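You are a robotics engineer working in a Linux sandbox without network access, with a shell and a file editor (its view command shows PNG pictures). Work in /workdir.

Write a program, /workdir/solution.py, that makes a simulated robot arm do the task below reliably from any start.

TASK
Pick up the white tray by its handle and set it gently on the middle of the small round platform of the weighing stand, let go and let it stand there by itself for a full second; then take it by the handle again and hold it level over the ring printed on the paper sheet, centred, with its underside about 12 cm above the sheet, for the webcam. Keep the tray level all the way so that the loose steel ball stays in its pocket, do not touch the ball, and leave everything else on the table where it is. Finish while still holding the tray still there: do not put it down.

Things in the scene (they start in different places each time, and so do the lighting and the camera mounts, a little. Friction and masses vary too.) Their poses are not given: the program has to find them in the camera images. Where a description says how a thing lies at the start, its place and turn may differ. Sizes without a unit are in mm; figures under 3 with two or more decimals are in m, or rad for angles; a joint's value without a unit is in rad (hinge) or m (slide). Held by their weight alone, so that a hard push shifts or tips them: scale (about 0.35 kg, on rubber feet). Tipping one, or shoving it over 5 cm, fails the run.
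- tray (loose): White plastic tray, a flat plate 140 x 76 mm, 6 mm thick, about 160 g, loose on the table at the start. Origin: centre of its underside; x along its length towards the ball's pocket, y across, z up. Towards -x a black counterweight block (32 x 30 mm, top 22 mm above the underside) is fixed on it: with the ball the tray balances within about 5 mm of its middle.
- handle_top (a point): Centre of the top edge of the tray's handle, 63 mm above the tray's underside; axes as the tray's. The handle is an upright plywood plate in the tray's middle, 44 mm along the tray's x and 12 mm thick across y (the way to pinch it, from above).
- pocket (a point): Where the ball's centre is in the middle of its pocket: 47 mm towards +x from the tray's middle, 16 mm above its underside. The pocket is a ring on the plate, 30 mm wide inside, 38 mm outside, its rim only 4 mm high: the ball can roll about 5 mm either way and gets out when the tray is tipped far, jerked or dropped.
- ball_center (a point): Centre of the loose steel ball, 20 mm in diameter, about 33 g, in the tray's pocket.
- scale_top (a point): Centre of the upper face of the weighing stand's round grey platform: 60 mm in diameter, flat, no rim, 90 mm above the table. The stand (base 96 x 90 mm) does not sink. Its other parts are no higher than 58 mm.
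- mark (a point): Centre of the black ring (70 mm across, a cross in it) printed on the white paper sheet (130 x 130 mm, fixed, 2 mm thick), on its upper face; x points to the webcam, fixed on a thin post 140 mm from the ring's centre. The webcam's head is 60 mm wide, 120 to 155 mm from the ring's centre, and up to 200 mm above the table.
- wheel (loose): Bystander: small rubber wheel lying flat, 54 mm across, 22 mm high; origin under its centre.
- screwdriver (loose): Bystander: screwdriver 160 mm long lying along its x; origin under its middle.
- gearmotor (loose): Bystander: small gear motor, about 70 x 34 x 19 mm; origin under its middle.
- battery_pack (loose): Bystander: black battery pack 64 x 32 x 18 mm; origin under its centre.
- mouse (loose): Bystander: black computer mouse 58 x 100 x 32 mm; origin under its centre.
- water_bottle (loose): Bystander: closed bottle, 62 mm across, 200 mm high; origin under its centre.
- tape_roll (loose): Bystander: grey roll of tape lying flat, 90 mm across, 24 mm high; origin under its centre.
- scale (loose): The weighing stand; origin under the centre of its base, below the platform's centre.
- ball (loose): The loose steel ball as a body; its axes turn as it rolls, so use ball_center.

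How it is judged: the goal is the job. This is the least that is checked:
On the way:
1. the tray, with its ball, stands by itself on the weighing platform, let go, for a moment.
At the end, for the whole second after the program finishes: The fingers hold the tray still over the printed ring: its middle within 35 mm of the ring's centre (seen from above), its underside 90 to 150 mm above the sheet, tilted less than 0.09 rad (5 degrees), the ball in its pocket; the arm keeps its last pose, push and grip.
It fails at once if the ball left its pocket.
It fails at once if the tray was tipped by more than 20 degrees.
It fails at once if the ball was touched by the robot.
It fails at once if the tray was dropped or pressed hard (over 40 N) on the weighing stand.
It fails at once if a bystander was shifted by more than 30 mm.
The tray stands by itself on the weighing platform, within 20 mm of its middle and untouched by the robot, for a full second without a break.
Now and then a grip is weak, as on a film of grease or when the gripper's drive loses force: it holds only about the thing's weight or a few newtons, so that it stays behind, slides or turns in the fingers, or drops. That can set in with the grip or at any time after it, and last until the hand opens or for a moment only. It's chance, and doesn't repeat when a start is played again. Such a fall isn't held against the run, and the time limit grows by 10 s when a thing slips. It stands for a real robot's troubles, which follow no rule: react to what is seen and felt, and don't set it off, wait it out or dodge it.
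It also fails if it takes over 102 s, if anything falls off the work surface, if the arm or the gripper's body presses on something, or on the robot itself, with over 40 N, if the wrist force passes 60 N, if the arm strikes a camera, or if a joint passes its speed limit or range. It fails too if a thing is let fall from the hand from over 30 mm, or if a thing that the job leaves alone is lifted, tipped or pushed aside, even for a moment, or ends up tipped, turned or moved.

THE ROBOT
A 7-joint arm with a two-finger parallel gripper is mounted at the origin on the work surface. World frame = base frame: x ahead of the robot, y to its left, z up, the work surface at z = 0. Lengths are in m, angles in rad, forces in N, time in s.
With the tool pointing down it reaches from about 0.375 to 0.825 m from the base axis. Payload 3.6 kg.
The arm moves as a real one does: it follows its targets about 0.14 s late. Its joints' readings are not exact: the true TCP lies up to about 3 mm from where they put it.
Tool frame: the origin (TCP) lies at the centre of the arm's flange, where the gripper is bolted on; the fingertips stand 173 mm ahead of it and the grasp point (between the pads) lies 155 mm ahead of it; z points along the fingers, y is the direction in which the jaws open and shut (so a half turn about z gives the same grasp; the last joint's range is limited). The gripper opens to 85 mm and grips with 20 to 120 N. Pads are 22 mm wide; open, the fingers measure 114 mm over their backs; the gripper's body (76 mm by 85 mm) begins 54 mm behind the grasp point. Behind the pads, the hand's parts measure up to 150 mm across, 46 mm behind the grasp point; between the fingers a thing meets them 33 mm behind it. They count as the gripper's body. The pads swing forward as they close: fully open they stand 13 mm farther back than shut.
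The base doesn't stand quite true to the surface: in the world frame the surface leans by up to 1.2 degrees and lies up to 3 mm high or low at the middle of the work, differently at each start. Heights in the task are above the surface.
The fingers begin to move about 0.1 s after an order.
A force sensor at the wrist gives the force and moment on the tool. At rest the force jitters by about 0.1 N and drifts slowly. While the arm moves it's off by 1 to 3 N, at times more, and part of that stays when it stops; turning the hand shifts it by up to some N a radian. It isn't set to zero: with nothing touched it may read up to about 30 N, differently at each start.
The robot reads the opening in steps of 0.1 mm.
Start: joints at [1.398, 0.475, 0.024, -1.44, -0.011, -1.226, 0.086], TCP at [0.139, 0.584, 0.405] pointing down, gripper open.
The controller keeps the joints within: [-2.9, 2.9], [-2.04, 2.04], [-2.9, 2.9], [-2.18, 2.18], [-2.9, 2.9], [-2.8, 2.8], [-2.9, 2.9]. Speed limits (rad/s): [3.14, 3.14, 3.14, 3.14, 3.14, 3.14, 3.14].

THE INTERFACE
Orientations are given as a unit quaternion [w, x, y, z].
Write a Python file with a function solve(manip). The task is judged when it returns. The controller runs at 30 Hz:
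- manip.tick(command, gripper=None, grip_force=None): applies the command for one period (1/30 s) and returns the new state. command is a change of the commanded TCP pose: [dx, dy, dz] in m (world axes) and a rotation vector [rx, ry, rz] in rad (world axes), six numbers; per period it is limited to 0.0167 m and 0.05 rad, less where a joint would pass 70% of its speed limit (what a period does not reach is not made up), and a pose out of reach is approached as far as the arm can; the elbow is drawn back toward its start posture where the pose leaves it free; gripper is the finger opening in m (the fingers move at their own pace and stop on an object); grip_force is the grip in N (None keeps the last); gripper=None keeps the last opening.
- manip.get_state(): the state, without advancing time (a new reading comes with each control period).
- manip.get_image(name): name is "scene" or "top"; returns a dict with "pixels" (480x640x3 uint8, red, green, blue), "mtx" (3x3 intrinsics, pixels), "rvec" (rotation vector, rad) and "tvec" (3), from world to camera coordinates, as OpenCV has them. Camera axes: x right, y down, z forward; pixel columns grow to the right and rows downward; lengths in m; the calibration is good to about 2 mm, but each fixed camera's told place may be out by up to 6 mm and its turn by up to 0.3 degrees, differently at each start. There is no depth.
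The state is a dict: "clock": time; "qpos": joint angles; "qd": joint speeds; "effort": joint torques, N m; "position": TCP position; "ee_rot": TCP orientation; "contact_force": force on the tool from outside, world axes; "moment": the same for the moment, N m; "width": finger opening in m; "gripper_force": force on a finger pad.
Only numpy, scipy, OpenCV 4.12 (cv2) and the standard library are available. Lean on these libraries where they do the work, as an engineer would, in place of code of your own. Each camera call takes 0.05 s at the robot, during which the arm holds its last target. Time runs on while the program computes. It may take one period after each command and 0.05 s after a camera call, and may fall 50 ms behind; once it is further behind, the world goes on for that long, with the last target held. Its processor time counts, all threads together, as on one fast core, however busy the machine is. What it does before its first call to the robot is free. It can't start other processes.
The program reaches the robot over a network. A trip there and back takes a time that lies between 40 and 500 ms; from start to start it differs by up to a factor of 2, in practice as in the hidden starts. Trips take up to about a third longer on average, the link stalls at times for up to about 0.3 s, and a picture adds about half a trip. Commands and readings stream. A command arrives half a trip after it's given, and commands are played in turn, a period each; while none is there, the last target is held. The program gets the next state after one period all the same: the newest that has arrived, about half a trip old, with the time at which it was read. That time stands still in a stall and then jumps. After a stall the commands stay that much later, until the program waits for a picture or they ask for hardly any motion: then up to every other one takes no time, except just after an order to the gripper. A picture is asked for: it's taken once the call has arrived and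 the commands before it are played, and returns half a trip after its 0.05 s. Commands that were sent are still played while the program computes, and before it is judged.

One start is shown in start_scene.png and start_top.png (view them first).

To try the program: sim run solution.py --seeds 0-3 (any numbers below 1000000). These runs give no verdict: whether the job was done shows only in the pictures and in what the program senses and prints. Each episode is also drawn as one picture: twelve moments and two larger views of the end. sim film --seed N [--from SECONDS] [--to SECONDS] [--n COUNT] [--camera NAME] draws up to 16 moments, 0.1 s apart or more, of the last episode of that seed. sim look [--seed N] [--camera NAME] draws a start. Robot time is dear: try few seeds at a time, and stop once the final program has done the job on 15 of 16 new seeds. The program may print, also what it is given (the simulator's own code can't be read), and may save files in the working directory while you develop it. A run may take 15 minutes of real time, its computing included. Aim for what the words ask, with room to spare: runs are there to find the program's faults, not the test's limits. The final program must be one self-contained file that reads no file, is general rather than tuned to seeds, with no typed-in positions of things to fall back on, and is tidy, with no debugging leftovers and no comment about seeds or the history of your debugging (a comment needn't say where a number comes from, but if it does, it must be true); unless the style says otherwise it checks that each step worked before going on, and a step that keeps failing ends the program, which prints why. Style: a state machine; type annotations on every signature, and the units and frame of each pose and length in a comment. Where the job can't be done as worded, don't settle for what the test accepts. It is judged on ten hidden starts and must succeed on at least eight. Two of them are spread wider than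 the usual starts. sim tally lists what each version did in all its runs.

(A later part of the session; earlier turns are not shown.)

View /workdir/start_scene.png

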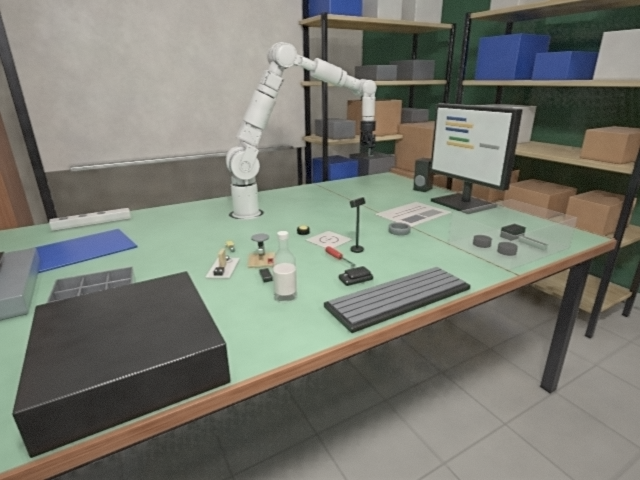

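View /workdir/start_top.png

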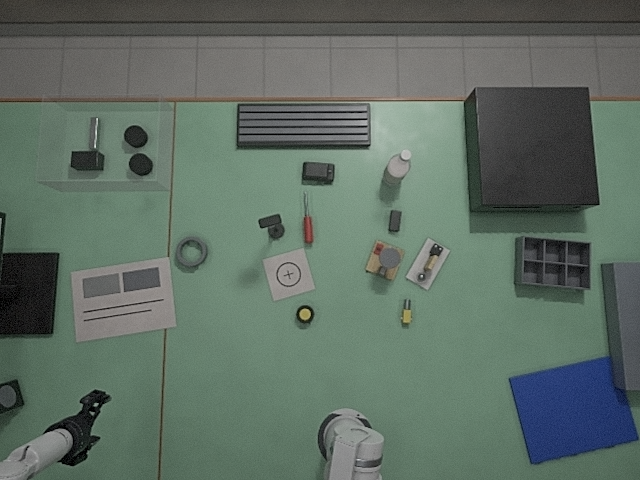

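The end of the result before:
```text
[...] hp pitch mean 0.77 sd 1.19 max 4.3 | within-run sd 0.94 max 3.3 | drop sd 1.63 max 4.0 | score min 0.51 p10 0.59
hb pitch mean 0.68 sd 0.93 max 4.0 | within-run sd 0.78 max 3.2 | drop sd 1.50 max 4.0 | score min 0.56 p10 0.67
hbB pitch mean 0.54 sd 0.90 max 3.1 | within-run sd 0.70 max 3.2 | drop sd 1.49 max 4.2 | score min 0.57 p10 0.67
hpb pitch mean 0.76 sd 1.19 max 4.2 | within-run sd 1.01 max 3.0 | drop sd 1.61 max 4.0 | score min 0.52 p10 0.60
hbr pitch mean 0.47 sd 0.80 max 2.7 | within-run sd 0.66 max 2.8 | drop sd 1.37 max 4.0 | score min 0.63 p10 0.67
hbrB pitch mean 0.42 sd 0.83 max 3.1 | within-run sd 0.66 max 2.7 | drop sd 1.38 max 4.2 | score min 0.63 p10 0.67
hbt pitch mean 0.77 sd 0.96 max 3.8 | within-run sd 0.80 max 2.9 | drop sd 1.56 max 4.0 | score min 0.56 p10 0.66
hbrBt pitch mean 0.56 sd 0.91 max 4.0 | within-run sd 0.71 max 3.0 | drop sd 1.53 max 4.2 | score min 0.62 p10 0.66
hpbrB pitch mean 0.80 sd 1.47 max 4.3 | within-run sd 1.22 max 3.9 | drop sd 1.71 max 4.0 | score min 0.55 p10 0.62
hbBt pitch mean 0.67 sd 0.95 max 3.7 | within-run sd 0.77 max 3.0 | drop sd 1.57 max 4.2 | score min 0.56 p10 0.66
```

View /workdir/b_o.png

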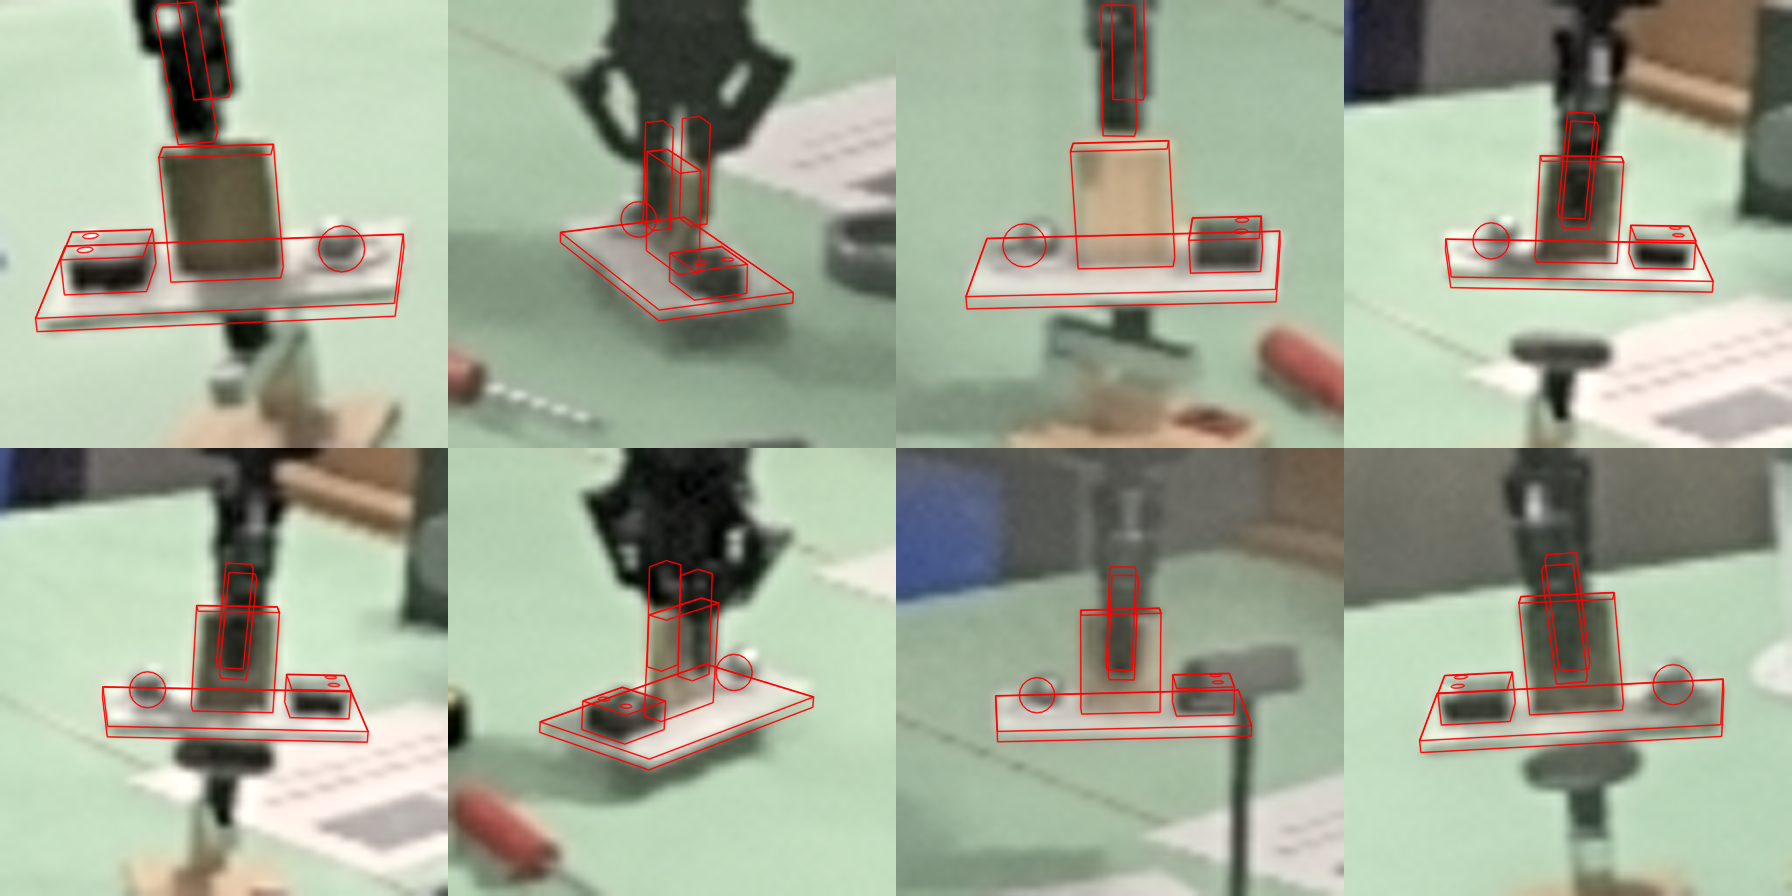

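```bash
cd /workdir; python3 - <<'E'
s=open('bench.py').read()
s=s.replace("np.r_[v[3],0,0] if 'b' in opt","np.r_[v[3],0,v[4] if 'z' in opt else 0] if 'b' in opt")
s=s.replace("n=4 if 'b' in opt else 3","n=5 if 'z' in opt else 4 if 'b' in opt else 3")
s=s.replace("np.r_[s,0][:n]],(.002,.03,.002,.002)","np.r_[s,0,0][:n]],(.002,.03,.002,.002,.002)")
s=s.replace("    view=replace(view,hidden","    if 'x' in opt: hide(exp.apply(box((.030,-.012,.008),(.064,.012,.028))))\n    view=replace(view,hidden")
s=s.replace("  R=[];ov=[]\n","  R=[];ov=[];k=2.5 if 'c' in opt else 1;Patch.COLOUR_AXES=np.array([[.3,.6,.1],[k,-k,0],[0,-k,k]]).T;Patch.LEAST_RED_OVER_GREEN=-8*k\n")
open('bench.py','w').write(s)
E
export OMP_NUM_THREADS=1; for o in "hbz hbrz" "hr hrc" "hbrc hbrzc" "hx hxc"; do python3 bench.py $o & done; wait
```

```text
hx pitch mean 0.23 sd 0.91 max 2.7 | within-run sd 0.75 max 3.0 | drop sd 1.55 max 4.8 | score min 0.63 p10 0.68
hxc pitch mean 0.08 sd 0.75 max 1.9 | within-run sd 0.56 max 1.9 | drop sd 1.41 max 4.2 | score min 0.67 p10 0.71
hr pitch mean 0.49 sd 0.86 max 4.2 | within-run sd 0.73 max 3.5 | drop sd 1.44 max 4.0 | score min 0.62 p10 0.67
hrc pitch mean 0.31 sd 0.69 max 1.7 | within-run sd 0.54 max 2.1 | drop sd 1.32 max 3.9 | score min 0.65 p10 0.70
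hbz pitch mean 0.22 sd 0.90 max 2.7 | within-run sd 0.69 max 3.0 | drop sd 1.51 max 4.1 | score min 0.59 p10 0.67
hbrz pitch mean 0.27 sd 0.81 max 2.6 | within-run sd 0.63 max 2.9 | drop sd 1.40 max 4.1 | score min 0.64 p10 0.68
hbrc pitch mean 0.29 sd 0.66 max 1.9 | within-run sd 0.54 max 2.4 | drop sd 1.31 max 4.0 | score min 0.66 p10 0.70
hbrzc pitch mean 0.19 sd 0.70 max 1.9 | within-run sd 0.54 max 2.3 | drop sd 1.34 max 4.0 | score min 0.67 p10 0.70
```

```bash
cd /workdir; python3 - <<'E'
s=open('dev.py').read()
def rep(a,b):
    global s
    assert a in s,a
    s=s.replace(a,b)
def cut(a,b,new):
    global s
    i=s.index(a);j=s.index(b,i);s=s[:i]+new+s[j:]
cut("def tray_model","def platform_model",'''def tray_model(pose: Pose, view: View) -> Model:
    """The tray with its ball at pose (world), far parts first."""
    plate, block, handle = (pose.apply(box(*part)) for part in (PLATE, BLOCK, HANDLE))
    screws = [pose.apply(circle(screw, SCREW_RADIUS)) for screw in SCREWS]
    pocket = pose.apply(np.vstack([circle(np.r_[BALL[:2], z], POCKET_RADIUS) for z in POCKET_Z]))
    ball = pose.apply(BALL) + circle(np.zeros(3), BALL_RADIUS) @ view.rotation
    parts = [[block, block[1::2], *screws], [handle, handle[1::2]], [pocket, ball]]
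    parts.sort(key=lambda part: -np.linalg.norm((part[0].mean(0) - view.origin)[:2]))
    return [plate, plate[1::2], *itertools.chain(*parts)]


def finger_space(hand: Pose, width: float) -> Model:
    """Boxes around the fingers and their links, for the TCP at hand (world) and opening width (m)."""
    return [hand.apply(box((-half_x, -width / 2 - back, start), (half_x, width / 2 + back, end)))
            for half_x, back, start, end in ((0.010, 0.014, 0.125, 0.175), (0.020, 0.030, 0.080, 0.130))]


''')
rep("BALL_RADIUS = 0.010\n","BALL_RADIUS = 0.010\nSCREW_RADIUS = 0.003\nPOCKET_RADIUS = 0.019\nPOCKET_Z = (0.006, 0.010)  # m, foot and top of its rim, tray frame\n")
rep("of fits\n","of fits\n    hue_weight: float = 1.0  # of colour differences against brightness in fits\n")
rep('''        rays = (points @ self.rotation.T + self.translation) @ self.matrix.T
        return rays[..., :2] / rays[..., 2:] + self.shift
''','''        rays = (points @ self.rotation.T + self.translation) @ self.matrix.T
        return rays[..., :2] / rays[..., 2:] + self.shift

    def mask_of(self, model: Model) -> Array:
        """The pixels that a model covers, as ones among zeros."""
        mask = np.zeros(self.rgb.shape[:2], np.uint8)
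        for points in model:
            cv2.fillConvexPoly(mask, cv2.convexHull(np.int32(self.project(points).round())), 1)
        return mask
''')
cut("    mask = np.zeros(view.rgb.shape[:2], np.uint8)\n    for points in model:\n        cv2.fillC","    thing, around","    mask = view.mask_of(model)\n")
rep("        return (self.colours - basis @ paint).ravel()\n","        weights = (1.0, self.view.hue_weight, self.view.hue_weight)\n        return ((self.colours - basis @ paint) * weights).ravel()\n")
rep("def see_tray(self, expected: Pose, hand: Pose | None)","def see_tray(self, expected: Pose)")
rep('''as if slid and turned in the
        pinch; hand is the TCP (world) if the fingers hold it.''','''as if slid and turned in the pinch.''')
rep('''        view = replace(view, hidden=self.empty.hidden & ~changed)
''','''        blocked = self.empty.hidden & ~changed
        fingers = view.mask_of(finger_space(self.arm.pose, self.arm.width)) > 0
        view = replace(view, hidden=blocked | fingers, hue_weight=2.5)
''')
rep("tray_model(pose_for(v), view, hand, self.arm.width),\n                             starts, (0.002, 0.03, 0.002), self.empty,\n                             lambda v: np.vstack(tray_model(pose_for(v), view)))","tray_model(pose_for(v), view), starts,\n                             (0.002, 0.03, 0.002), self.empty)")
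s=s.replace("view.hidden[plate[:, 1], plate[:, 0]]","blocked[plate[:, 1], plate[:, 0]]")
rep("self.see_tray(hand @ self.held, hand)","self.see_tray(hand @ self.held)")
rep("self.see_tray(self.tray, None)","self.see_tray(self.tray)")
rep("GRIP_FORCE * 0.6","GRIP_FORCE * 0.8")
rep("enough = 0.4\n","enough = 0.5\n")
rep("other, other_score, 0.55","other, other_score, 0.6")
open('dev.py','w').write(s)
r=open('replay.py').read()
r=r.replace("j.arm.state=st;m.i=i;j.held","j.arm.state=st;m.i=i;j.held")
open('replay.py','w').write(r)
E
sed -i 's/p=f.platform();t=f.tray()/t=f.tray();p=f.platform(t)/; /^cv2.imwrite/d' t8.py
export OMP_NUM_THREADS=1
python3 t8.py "list(range(1,9))+list(range(11,45))" > a.txt 2>&1 & python3 t8.py "range(45,87)" >b.txt 2>&1 &
python3 replay.py data/r[4-9]_* > c.txt & python3 replay.py data/r1[0-3]* data/i15* > d.txt; wait
grep -h -e FAIL -e DIFF -e Err a.txt b.txt; cat a.txt b.txt | grep -o 'tray \[[^]]*\]' | sort | head -4; cat c.txt d.txt | grep -e data -e want -e WRONG -e rise| cut -c1-120; tail -8 d.txt
```

```bash
cd /workdir; sed -n '/^class Job/,$p' dev.py | grep -v '#DBG'
```

```text
56 1 FAIL the tray is not to be seen lying flat ['mark 0.28 0.07 0.58', 'tray [0.06, 0.03, 0.01]']
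tray [0.06, 0.03, 0.01]
tray [0.25, 0.03, 0.01]
tray [0.31, 0.01, 0.07]
tray [0.35, 0.02, 0.01]
data/r4_6857.pkl
  rise -6.0 0.5 0.84
  rise 1.9 2.0 0.82
  rise -2.4 1.8 0.63
      want 19.1 -6.6  see [  4.6 -12.4  -1.7] 0.41 [20.2 -5.3 -0.2] 0.84 0.5
      want 1.2 -13.9  see [  6.2 -12.9   0.5] 0.81 [  6.5 -13.    0.6] 0.81 0.5
      ^^^ WRONG
      want 24.4 11.8  see [15.2  7.1  0.6] 0.29 [34.7 13.1 10. ] 0.79 0.43
      ^^^ WRONG
      want 18.2 6.6  see [15.4  3.5  7. ] 0.48 [29.1  7.9 10. ] 0.78 0.43
      ^^^ WRONG
      want 16.3 12.5  see [15.8 13.8 -1.6] 0.81 [16.  14.  -1.6] 0.81 0.47
      want 24.5 -14.2  see [  9.9 -17.6  -3.4] 0.49 [ 24.2 -12.9  -1.4] 0.8 0.43
data/r5_8520.pkl
  rise -7.4 2.2 0.72
  rise -5.7 2.4 0.91
  rise -7.4 4.5 0.59
      want 25.7 -13.4  see [  4.5 -10.3   3. ] -0.02 [ 25.9 -13.    2.8] 0.76 0.0
      want 21.9 -9.3  see [  3.6 -12.    1.5] 0.21 [22.  -8.8  3.2] 0.77 0.0
      want 25.9 1.2  see [13.9 -3.8  2.5] 0.44 [25.8  0.7  3.4] 0.79 0.0
      want 9.0 -2.2  see [ 8.8 -2.7  3.5] 0.75 [ 8.8 -2.7  3.4] 0.75 0.0
      want 0.8 -10.8  see [  0.6 -11.7   3.4] 0.78 [  0.6 -11.8   3.3] 0.78 0.0
      want 20.1 4.2  see [14.1  1.8  1.7] 0.71 [19.6  4.3  0.9] 0.79 0.07
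      want 18.5 -3.3  see [12.4 -5.6  1.5] 0.7 [18.1 -3.1  1. ] 0.79 0.07
data/r6_8522.pkl
  rise -2.9 2.8 0.78
  rise 2.0 2.8 0.59
  rise -1.7 0.9 0.63
      want 29.9 13.8  see [ 1.1 12.9  3.7] 0.03 [30.9 14.8  2.4] 0.7 0.0
      want 20.6 4.3  see [-0.6  1.2  2.9] 0.1 [20.7  5.2  2.5] 0.74 0.0
      want 20.7 -3.2  see [ 7.4 -7.6  0.1] 0.12 [22.9 -2.1  1.9] 0.81 0.0
      want 4.1 6.3  see [7.1 5.5 2.1] 0.79 [6.8 5.9 2.2] 0.79 0.03
      want 15.8 -5.4  see [ 12.1 -10.7   0.6] 0.67 [17.6 -5.1  2.6] 0.77 0.0
      want 14.6 11.2  see [14.3 12.   1.9] 0.77 [14.3 12.1  1.8] 0.77 0.03
      want 28.0 -4.1  see [11.6 -4.5  2.8] 0.35 [27.8 -3.2  1.9] 0.78 0.03
data/r7_8519.pkl
  rise -1.6 4.0 0.75
  rise -7.9 6.1 0.81
  rise -7.8 4.4 0.63
      want 17.1 -5.1  see [16.3 -4.7  2. ] 0.79 [17.1 -4.3  1.4] 0.8 0.0
      want 17.8 -4.6  see [13.7 -3.8  1.5] 0.66 [17.4 -4.8  1.6] 0.77 0.0
      want 11.7 11.2  see [12.1 10.7  1.1] 0.82 [12.1 10.8  1. ] 0.82 0.1
      want 6.8 3.5  see [5.3 2.8 1.8] 0.8 [5.3 2.8 1.8] 0.8 0.0
      want 2.5 9.5  see [1.5 8.5 1.3] 0.78 [1.5 8.5 1.3] 0.78 0.0
      want 23.6 -7.5  see [ 0.2 -7.   1.5] 0.06 [23.  -7.8  3.1] 0.82 0.47
      want 26.3 -12.6  see [ 2.7 -8.1  4. ] 0.05 [ 25.7 -13.1   2.8] 0.74 0.47
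      want 10.1 -10.0  see [  9.9 -11.7  -0.6] 0.76 [ 10.  -12.1  -0.8] 0.76 0.13
data/r8_15435.pkl
  rise -7.4 1.0 0.77
  rise 4.3 2.5 0.8
  rise -1.0 2.4 0.49
      want 13.5 8.5  see [13.8  9.4  0.7] 0.83 [13.8  9.3  0.7] 0.83 0.0
      want 6.9 -12.8  see [  7.2 -11.6   0.3] 0.82 [  7.2 -11.6   0.2] 0.82 0.0
      want 12.1 -8.6  see [11.8 -7.7  0.1] 0.8 [11.8 -7.7  0.1] 0.8 0.0
      want 2.7 2.3  see [3.2 3.4 0.4] 0.8 [3.2 3.5 0.4] 0.8 0.17
      want 9.0 4.9  see [9.4 6.  0.4] 0.8 [9.5 6.  0.4] 0.8 0.17
data/r9_15432.pkl
  rise -0.7 2.9 0.78
  rise 12.0 3.2 0.29
  rise -2.3 0.8 0.76
      want 6.0 12.7  see [ 7.6 13.9  3.6] 0.66 [ 9.1 14.3  3.5] 0.67 0.0
      want 11.0 -11.3  see [  9.9 -10.8   3.4] 0.84 [ 12.3 -10.9   3.4] 0.84 0.0
      want 18.9 12.2  see [11.3  7.5  2.8] 0.63 [16.4 12.9  3.6] 0.8 0.0
      want 13.2 13.0  see [10.2 13.4  4.4] 0.66 [10.2 13.4  4.4] 0.66 0.1
      want 15.0 -2.1  see [12.3 -1.9  4.2] 0.66 [12.3 -1.9  4.2] 0.66 0.1
data/r10_15433.pkl
  rise -12.2 -1.6 0.81
  rise -0.2 -1.8 0.55
  rise 1.8 1.3 0.52
      want 19.1 -6.6  see [20.6 -7.4 -1.8] 0.85 [20.4 -7.  -1.7] 0.85 0.43
      want 1.2 -13.9  see [  1.1 -14.    2.6] 0.66 [  1.1 -14.1   2.6] 0.66 0.0
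      want 24.4 11.8  see [ 7.9 11.2  2.3] 0.1 [25.1 13.4  1.4] 0.7 0.0
      want 18.2 6.6  see [ 2.8 10.1  1. ] 0.16 [18.8  7.9  2.8] 0.7 0.47
      want 16.3 12.5  see [-0.8 10.3  2.1] 0.04 [17.  13.6  2.9] 0.69 0.47
data/r11_15431.pkl
  rise -0.4 0.0 0.69
  rise 2.6 0.0 0.46
  rise -0.3 1.5 0.6
      want 24.5 -14.2  see [-5.9  5.7 -8.4] -0.3 [ 26.2 -12.5  -1.8] 0.76 0.0
      want 25.7 -13.4  see [ -2.1 -14.1   1. ] -0.0 [ 24.5 -14.1  -0.2] 0.7 0.0
      want 21.9 -9.3  see [ -2.4 -13.3   1. ] -0.01 [27.3 -9.1  0.4] 0.72 0.1
      ^^^ WRONG
      want 25.9 1.2  see [ 1.4 -2.4  0.8] -0.02 [31.1  1.4  0.3] 0.72 0.13
      ^^^ WRONG
      want 9.0 -2.2  see [ 8.  -2.6  0.7] 0.7 [ 8.2 -2.7  0.7] 0.7 0.0
      want 0.8 -10.8  see [  0.4 -10.9  -0.2] 0.73 [  0.4 -10.9  -0.1] 0.73 0.43
      want 20.1 4.2  see [14.1  5.1 -0.3] 0.53 [19.6  4.  -0.3] 0.75 0.43
data/r12_17557.pkl
  rise -3.0 -0.9 0.84
  rise -2.2 -1.0 0.72
  rise -0.5 -1.1 0.62
      want 18.5 -3.3  see [17.1 -2.3  0.1] 0.81 [17.2 -2.4  0. ] 0.81 0.0
      want 29.9 13.8  see [  8.5 -10.  -13.6] 0.33 [27.8 14.7  0.2] 0.82 0.0
      want 20.6 4.3  see [18.3  5.8  0.4] 0.8 [18.2  5.6  0.4] 0.8 0.0
      want 20.7 -3.2  see [18.6 -1.8  1.4] 0.79 [18.9 -2.1  1. ] 0.8 0.5
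      want 4.1 6.3  see [2.1 7.2 1.3] 0.8 [2.2 7.4 1.3] 0.8 0.53
data/r13_17862.pkl
  rise -2.7 5.4 0.83
  rise -2.7 3.9 0.84
  rise -3.5 6.4 0.64
      want 15.8 -5.4  see [14.4 -6.4  4.7] 0.8 [14.9 -6.5  4.5] 0.8 0.43
      want 14.6 11.2  see [10.6 11.4 -2.1] 0.77 [10.6 11.4 -1.9] 0.77 0.0
      want 28.0 -4.1  see [ 8.8  0.4 -0.1] 0.21 [25.6 -4.4  1.4] 0.78 0.23
      want 17.1 -5.1  see [14.6 -4.9  1.2] 0.78 [14.6 -5.2  0.7] 0.78 0.53
      want 17.8 -4.6  see [15.4 -4.7  1.3] 0.78 [15.4 -4.6  1.6] 0.78 0.53
data/i15_24656.pkl
  rise -6.4 1.7 0.84
  rise -3.4 2.1 0.68
  rise -1.0 1.2 0.55
      want 11.7 11.2  see [11.5 11.6  0.9] 0.82 [11.4 11.5  0.9] 0.82 0.0
      want 6.8 3.5  see [14.4  0.9  1.3] 0.29 [26.8  3.9  1.9] 0.76 0.0
      ^^^ WRONG
      want 2.5 9.5  see [17.7  5.6  0.9] 0.61 [22.5  9.8  1.9] 0.76 0.0
      ^^^ WRONG
      want 23.6 -7.5  see [ 1.1 -8.4 -0.6] 0.15 [23.5 -6.8  0.4] 0.71 0.0
      want 26.3 -12.6  see [ -3.3 -11.1   0.6] 0.08 [ 25.6 -12.2   0.4] 0.7 0.0
      want 10.1 -10.0  see [ 8.  -9.9  0.6] 0.76 [ 9.1 -9.5  0.5] 0.77 0.3
      want 13.5 8.5  see [5.9 5.9 6.3] -1.5 [ 38.5 -20.9   0.4] -0.66 0.5
  see [-0.2  0.7  0.4] 0.71 [-0.2  0.7  0.4] 0.71 0.0
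      want 23.6 -7.5  see [ 1.1 -8.4 -0.6] 0.15 [23.5 -6.8  0.4] 0.71 0.0
  see [-0.7  0.5  0.4] 0.7 [-0.7  0.5  0.4] 0.7 0.0
      want 26.3 -12.6  see [ -3.3 -11.1   0.6] 0.08 [ 25.6 -12.2   0.4] 0.7 0.0
  see [-1.1  0.5  0.5] 0.77 [-1.1  0.5  0.5] 0.77 0.3
      want 10.1 -10.0  see [ 8.  -9.9  0.6] 0.76 [ 9.1 -9.5  0.5] 0.77 0.3
  see [-7.4 -2.5  6.3] -1.48 [-7.2 -2.8  6.4] -1.42 0.27
      want 13.5 8.5  see [5.9 5.9 6.3] -1.5 [ 38.5 -20.9   0.4] -0.66 0.5
```

```text
class Job:
    """The task as a state machine: each state's method does one step and names the next state."""

    MAX_VISITS = 6  # per state
    MAX_FAILURES = 3  # per state

    def __init__(self, manip: Any) -> None:
        self.manip = manip
        self.arm = Arm(manip)
        self.park = self.arm.pose  # TCP, world: clear of the cameras' view of the things
        self.shifts = {"top": np.zeros(2), "scene": np.zeros(2)}  # px
        self.first: dict[str, View] = {}  # the pictures taken before anything moved
        self.empty: View | None = None  # the first scene picture with the tray painted out
        self.tray = flat_pose((0, 0, 0), 0)  # world: where the tray stands or last stood
        self.mark = flat_pose((0, 0, 0), 0)  # world
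        self.platform = np.zeros(3)  # m, world: centre of its upper face
        self.tall: Array | None = None  # m, world x and y of the tall things
        self.plane = np.zeros(3)  # the surface: height (m) and slopes along x and y
        self.middle = np.zeros(2)  # m, world x and y: where the plane has that height
        self.carry_yaw = 0.0  # rad, world: hand heading that shows the tray's side to the camera
        self.held = flat_pose((0, 0, 0), 0)  # the tray in the tool frame
        self.seen: Pose | None = None  # the same at the last look; None if the view was poor
        self.support = np.zeros(3)  # m, world: where the tray is to be set down
        self.left_standing = False  # the tray has been left on the platform long enough
        self.weighed = False  # and the fingers have found it still there

    def run(self) -> None:
        """Step through the states until the job is done or a step keeps failing."""
        state = State.SURVEY
        visits: Counter[State] = Counter()
        failures: Counter[State] = Counter()
        while state is not State.DONE:
            visits[state] += 1
            if visits[state] > self.MAX_VISITS:
                print(f"Giving up: {state.name} had to be repeated too often.")
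                return
            print(f"{self.arm.clock:5.1f} s  {state.name}")
            try:
                state = getattr(self, state.name.lower())()
            except GripLost as reason:
                print(f"         {reason}")
                state = State.FIND_AGAIN
            except StepFailed as reason:
                failures[state] += 1
                print(f"         {reason}")
                if failures[state] >= self.MAX_FAILURES:
                    print(f"Giving up: {state.name} keeps failing, as {reason}.")
                    return
                if state is State.GRASP:
                    state = State.FIND_AGAIN
        print(f"{self.arm.clock:5.1f} s  Done: the tray is held over the ring.")

    # Seeing

    def look(self, camera: str, count: int = 1) -> View:
        """The mean of count new pictures."""
        images = [self.manip.get_image(camera) for _ in range(count)]
        self.arm.tick()
        image = images[0]
        return View(np.mean([each["pixels"] for each in images], axis=0, dtype=np.float32),
                    np.array(image["mtx"], float),
                    cv2.Rodrigues(np.array(image["rvec"], float))[0],
                    np.array(image["tvec"], float).ravel(), self.shifts[camera])

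    def surface(self, point: Array) -> float:
        """The height (m, world) of the work surface under a point (m, world)."""
        return float(self.plane @ np.r_[1.0, point[:2] - self.middle])

    def on_surface(self, top: View, point: Array, height: float) -> Array:
        """Slide a point (m, world) along its line of sight to height (m) above the surface."""
        return top.on_level(top.project(point), self.surface(point) + height)

    def see_tray(self, expected: Pose) -> Pose | None:
        """The tray's pose (world) by the scene camera, or None if the view is poor.

        It is sought around expected (world), as if slid and turned in the pinch.
        """
        view = self.look("scene")
        changed = np.uint8(np.abs(view.rgb - self.empty.rgb).max(axis=2) > 35)
        changed = cv2.morphologyEx(changed, cv2.MORPH_OPEN, np.ones((3, 3), np.uint8)) > 0
        blocked = self.empty.hidden & ~changed
        fingers = view.mask_of(finger_space(self.arm.pose, self.arm.width)) > 0
        view = replace(view, hidden=blocked | fingers, hue_weight=2.5)
        pinch = Pose(GRIP_HEIGHT * UP, Rotation.identity())  # tray frame
        sideways = view.rotation[0] * (1, 1, 0)

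        def pose_for(values: Array) -> Pose:
            drop, pitch, side = values  # m, rad, m
            turned = Pose(pinch.position, Rotation.from_rotvec([0.0, pitch, 0.0]))
            return (expected @ turned @ pinch.inverse()).moved(side * sideways - drop * UP)

        def fit(starts: Iterable[Sequence[float]]) -> tuple[Array, float]:
            return fit_model(view, lambda v: tray_model(pose_for(v), view), starts,
                             (0.002, 0.03, 0.002), self.empty)

        values, score = fit([(0.0, 0.0, 0.0)])
        other, other_score = fit(itertools.product(np.arange(-0.012, 0.041, 0.004),
                                                   np.arange(-0.3, 0.31, 0.1), [0.0]))
        enough = 0.5
        if other_score > score + 0.04:  # a surprise needs better evidence
            values, score, enough = other, other_score, 0.6
        plate = np.int32(view.project(pose_for(values).apply(np.linspace(*PLATE, 30))).round())
        if score < enough or blocked[plate[:, 1], plate[:, 0]].mean() > 0.7:
            return None
        # The fingers fix the tray across its length, so only the shift along it counts.
        lengthwise = expected.rotation.as_matrix()[:, 0]
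        shift = values[2] * (sideways @ lengthwise) * lengthwise
        return pose_for(values * (1, 1, 0)).moved(shift)

    def see_held_tray(self) -> Pose | None:
        """The tray's pose in the tool frame, or None if the view is poor."""
        hand = self.arm.pose
        seen = self.see_tray(hand @ self.held)
        return None if seen is None else hand.inverse() @ seen

    def has_slipped(self) -> bool:
        """Whether the tray has moved in the fingers; notes its new place there.

        It takes two looks to say so, or a dip in the grip's force if the view is poor.
        """
        felt, self.arm.faltered = self.arm.faltered, False
        for _ in range(2):
            self.seen = self.see_held_tray()
            if self.seen is None:
                return felt
            if not differ(self.seen, self.held, SLIP_DISTANCE, SLIP_ANGLE):
                return False
        print("         the tray has moved in the fingers")
        self.held = self.seen
        return True

    def overlap(self) -> float:
        """How much (m) of the handle's height is between the fingers."""
        return float(TIP_REACH - self.held.apply(HANDLE[1][2] * UP)[2])

    # Moving

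    def travel(self, goal: Pose) -> None:
        """Take the empty hand to goal (TCP, world) by a way above everything."""
        self.arm.glide(goal, TRAVEL_SPEED, arc(self.arm.target.position, goal.position))

    def hand_for(self, position: Array, hand_yaw: float) -> Pose:
        """The TCP pose (world) that has the held tray level at position (m, world)."""
        turn = Pose(np.zeros(3), hand_down(0.0) * self.held.rotation).yaw
        return flat_pose(position, hand_yaw + turn) @ self.held.inverse()

    def clear_way(self, start: Array, end: Array) -> Array | None:
        """The least bent way (m, world) that keeps the tray off the tall things, if any."""
        if self.tall is None:
            return None
        for bulge in sorted(np.arange(-0.24, 0.07, 0.02), key=abs):
            way = arc(start, end, bulge)
            radius = np.hypot(way[:, 0], way[:, 1])
            gaps = np.linalg.norm(way[:, None, :2] - self.tall, axis=2)  # m
            wanted = np.clip(np.minimum(gaps[0], gaps[-1]) - 0.004, LEAST_BERTH, BERTH)
            if (np.all(gaps >= wanted) and radius.min() >= min(REACH[0], radius[0], radius[-1])
                    and radius.max() <= max(REACH[1], radius[0], radius[-1])):
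                return way
        return None

    def carry(self, position: Array) -> None:
        """Carry the tray, level, until its underside's centre is at position (m, world)."""
        goal = self.hand_for(position, self.carry_yaw)
        above = goal.position[2] - position[2]  # m from the tray's underside to the TCP
        height = self.platform[2] + CARRY_GAP + above  # m, world, of the TCP
        if np.linalg.norm((goal.position - self.arm.target.position)[:2]) < PLATFORM_RADIUS:
            way = arc(self.arm.target.position, goal.position)
        elif self.clear_way(self.arm.target.position, goal.position) is None:
            self.arm.raise_to(height + TALLEST - PLATFORM_HEIGHT, CARRY_SPEED)
            start = self.arm.target.position
            way = arc(start, np.r_[goal.position[:2], start[2]])
        else:
            self.arm.raise_to(height, CARRY_SPEED)
            way = self.clear_way(self.arm.target.position, goal.position)
        self.arm.glide(Pose(way[-1], goal.rotation), CARRY_SPEED, way, CARRY_TURN_RATE)
        if way[-1, 2] > goal.position[2] + 0.001:
            self.arm.glide(goal, CARRY_SPEED)
        self.arm.arrive()

    def grasp_pose(self) -> Pose:
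        """The TCP pose (world) that pinches the handle, turned as near the carry heading as may be."""
        pinch = self.tray.apply(GRIP_HEIGHT * UP)
        yaw = self.carry_yaw + wrap(self.tray.yaw - self.carry_yaw, np.pi)
        if abs(yaw - azimuth(pinch)) > WRIST_RANGE:
            yaw -= np.copysign(np.pi, yaw - azimuth(pinch))
        return Pose(pinch + GRASP_REACH * UP, hand_down(yaw))

    # States

    def survey(self) -> State:
        """Find the things in the top picture while the arm is out of the way."""
        self.first = {"top": self.look("top", 2), "scene": self.look("scene", 2)}
        finder = Finder(self.first["top"])
        self.mark, self.tray = finder.mark(), finder.tray()
        self.platform = finder.platform(self.tray)
        self.tall = finder.tall_things(self.mark, self.tray, self.platform)
        return State.CALIBRATE

    def calibrate(self) -> State:
        """Show the shut fingertips to both cameras, leaning either way, and note the pixel errors."""
        def clutter(tip: Array) -> float:
            spot = np.vstack([circle(np.zeros(3), radius) for radius in (0.005, 0.015, 0.028)])
            backdrops = [colour_at(view, tip + spot @ view.rotation) for view in self.first.values()]
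            return sum(rgb.std(axis=0).sum() / rgb.mean() for rgb in backdrops)

        self.arm.tick(opening=0.0)
        errors: dict[str, list[Array]] = {camera: [] for camera in self.first}  # px
        for side in (1, -1):
            # The fingers point in under the top camera, so that the wrist does not hide them.
            spots = itertools.product(np.arange(0.56, 0.67, 0.02), side * np.arange(-0.06, 0.11, 0.02))
            tip = min((np.array([x, self.first["top"].origin[1] + y, TRAVEL_HEIGHT])
                       for x, y in spots), key=clutter)
            rotation = Rotation.from_rotvec([-side * SHOW_LEAN, 0.0, 0.0]) * hand_down(np.pi / 2)
            self.arm.glide(Pose(tip - rotation.apply(TIP_REACH * UP), rotation), TRAVEL_SPEED)
            self.arm.settle()
            self.arm.target = self.arm.pose
            for camera, earlier in self.first.items():
                view = replace(self.look(camera), shift=earlier.shift)
                error = fingertip_error(view, earlier, self.arm.pose)
                if error is not None:
                    errors[camera].append(error)
        for camera, found in errors.items():
            if not found or np.ptp(found, axis=0).max() > 3.0:
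                raise StepFailed(f"the {camera} camera does not show the fingertips clearly")
        self.shifts = {camera: np.mean(found, axis=0) for camera, found in errors.items()}
        return State.MEASURE

    def measure(self) -> State:
        """Fit the surface to the heights that the two cameras give, and place the things on it."""
        top, scene = (replace(self.first[name], shift=self.shifts[name]) for name in ("top", "scene"))

        def corrected(point: Array) -> Array:
            return top.on_level(self.first["top"].project(point), point[2])

        tray, mark = (replace(pose, position=corrected(pose.position))
                      for pose in (self.tray, self.mark))
        platform = corrected(self.platform)
        places = np.array([tray.position, mark.position, platform])
        masked = replace(scene, hidden=painted_out(scene, tray_model(tray, scene)).hidden)
        rises = [
            rise_of(top, masked, places[0], lambda offset: tray_model(tray.moved(offset), scene)),
            rise_of(top, masked, places[1], lambda offset: sheet_model(mark.moved(offset))),
            rise_of(top, scene, places[2], lambda offset: platform_model(platform + offset))]
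        self.middle = places[:, :2].mean(axis=0)
        self.plane = fit_plane([(place[:2] - self.middle, rise)
                                for place, rise in zip(places, rises) if rise is not None])
        self.tray = replace(tray, position=self.on_surface(top, tray.position, 0.0))
        self.mark = replace(mark, position=self.on_surface(top, mark.position, SHEET_HEIGHT))
        self.platform = self.on_surface(top, platform, PLATFORM_HEIGHT)
        sight = (self.platform + self.mark.position) / 2 - scene.origin
        self.carry_yaw = wrap(azimuth(sight) + np.pi / 2, np.pi)
        self.empty = painted_out(scene, tray_model(self.tray, scene))
        return State.APPROACH

    def approach(self) -> State:
        """Bring the open hand over the handle."""
        self.arm.tick(opening=OPENING)
        grasp = self.grasp_pose()
        self.travel(replace(grasp, position=np.r_[grasp.position[:2], TRAVEL_HEIGHT + TIP_REACH]))
        self.arm.glide(grasp.moved(HOVER * UP), CARRY_SPEED)
        return State.GRASP

    def grasp(self) -> State:
        """Lower the fingers on either side of the handle and pinch it."""
        self.arm.arrive()
        grasp = self.grasp_pose()
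        if not self.arm.glide(grasp, REACH_SPEED, force_limit=BUMP_FORCE):
            self.arm.glide(grasp.moved(HOVER * UP), CARRY_SPEED)
            raise StepFailed("the fingers met something on the way down")
        self.arm.settle()
        self.arm.set_fingers(HANDLE_THICKNESS - 0.004, FINGER_SPEED)
        self.arm.tick(opening=0.0)
        self.arm.await_fingers()
        if abs(self.arm.width - HANDLE_THICKNESS) > 0.004:
            self.arm.set_fingers(OPENING, FINGER_SPEED)
            raise StepFailed("the fingers did not shut on the handle")
        self.weighed |= self.left_standing
        if self.arm.grip_is_weak:
            print("         the grip has no force")
            self.arm.set_fingers(OPENING, FINGER_SPEED)
            return State.GRASP
        self.arm.holding = True
        self.held = self.arm.pose.inverse() @ self.tray
        return State.LIFT

    def lift(self) -> State:
        """Raise the tray a little and see that it has come along."""
        self.arm.glide(self.arm.target.moved(TRIAL_LIFT * UP), REACH_SPEED)
        self.arm.settle()
        if self.has_slipped() or self.arm.grip_is_weak:
            self.support = self.tray.position
            return State.SET_DOWN
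        return State.CARRY_TO_RING if self.weighed else State.CARRY_TO_STAND

    def carry_to_stand(self) -> State:
        """Carry the tray over the platform and see how it hangs."""
        self.support = self.platform
        self.carry(self.platform + CARRY_GAP * UP)
        self.has_slipped()
        return State.SET_DOWN

    def set_down(self) -> State:
        """Lower the tray, the last bit by feel, until its support bears it."""
        goal = self.hand_for(self.support, self.arm.target.yaw)  # TCP, world
        z = goal.position[2]
        gap = max(self.arm.target.position[2] - z, 0.0)
        if self.seen is not None:  # else its height is in doubt: feel all the way
            gap = min(gap, COARSE_GAP)
        self.arm.glide(goal.moved(gap * UP), REACH_SPEED, turn_rate=0.3, force_limit=TOUCH_FORCE)
        self.arm.settle()
        if not (self.arm.feel_down(z + FINE_GAP, COARSE_SPEED)
                or self.arm.feel_down(z - 2 * FINE_GAP, FINE_SPEED)):
            # A weak grip lets the handle slide up between the fingers without being felt.
            if not self.has_slipped() or self.seen is None:
                self.support = self.support - 2 * FINE_GAP * UP
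                raise StepFailed("the tray does not come to rest on its support")
        resting = self.arm.pose @ self.held
        self.tray = flat_pose(resting.position, resting.yaw)
        return State.LET_GO

    def let_go(self) -> State:
        """Open the hand, withdraw it, and see whether the tray stands on the platform's middle."""
        self.arm.holding = self.arm.faltered = False
        self.arm.set_fingers(OPENING, FINGER_SPEED)
        self.arm.await_fingers()
        if self.arm.width < OPENING - 0.005:
            raise StepFailed("the fingers do not open")
        self.arm.glide(self.arm.target.moved(HOVER * UP), CARRY_SPEED / 2)
        self.arm.settle()
        released = self.arm.clock
        seen = self.see_tray(self.tray)
        if seen is not None:
            if tilt_of(seen) > 0.15:
                return State.FIND_AGAIN
            if differ(seen, self.tray, SLIP_DISTANCE, np.inf):
                self.tray = flat_pose(seen.position, self.tray.yaw)
        if not self.weighed and np.linalg.norm((self.tray.position - self.platform)[:2]) < CENTRED:
            self.arm.wait(released + STANDING_TIME - self.arm.clock)
            self.left_standing = True
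        self.arm.glide(self.grasp_pose().moved(HOVER * UP), REACH_SPEED)
        return State.GRASP

    def carry_to_ring(self) -> State:
        """Carry the tray to its place over the ring."""
        self.carry(self.mark.position + HOLD_HEIGHT * UP)
        return State.HOLD

    def hold(self) -> State:
        """See that the tray hangs still and level over the ring; else grip it anew on the stand."""
        moved = self.has_slipped()
        before = self.seen
        self.arm.wait(STEADY_TIME)
        sliding = self.has_slipped() or (before is not None and self.seen is not None and
                                         differ(before, self.seen, SLIP_DISTANCE / 2, SLIP_ANGLE))
        doubtful = moved and (self.seen is None or self.overlap() < LEAST_OVERLAP)
        if sliding or doubtful or self.arm.grip_is_weak:
            print("         the grip is not sound")
            if self.arm.clock < LATEST_REGRIP:
                return State.CARRY_TO_STAND
            print("         no time is left to renew it")
        return State.CARRY_TO_RING if moved else State.DONE

    def find_again(self) -> State:
        """Move the hand out of the way and look where the tray stands."""
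        self.arm.holding = self.arm.faltered = self.left_standing = False
        self.arm.raise_to(max(TRAVEL_HEIGHT + TIP_REACH, self.arm.target.position[2]), CARRY_SPEED)
        self.travel(self.park)
        self.arm.settle()
        self.arm.target = self.arm.pose
        top = self.look("top", 2)
        finder = Finder(top)
        tray = finder.tray()
        raised = top.on_level(top.project(tray.position + 0.01 * UP), self.platform[2] + 0.01)
        if np.linalg.norm((raised - self.platform)[:2]) < PLATFORM_RADIUS:
            self.tray = finder.tray(self.platform[2])
        else:
            self.tray = finder.tray(self.surface(tray.position))
        if not finder.ball_in_pocket(self.tray):
            raise StepFailed("the ball is not in its pocket")
        return State.APPROACH


def solve(manip: Any) -> None:
    """Do the task with the given robot."""
    Job(manip).run()
```

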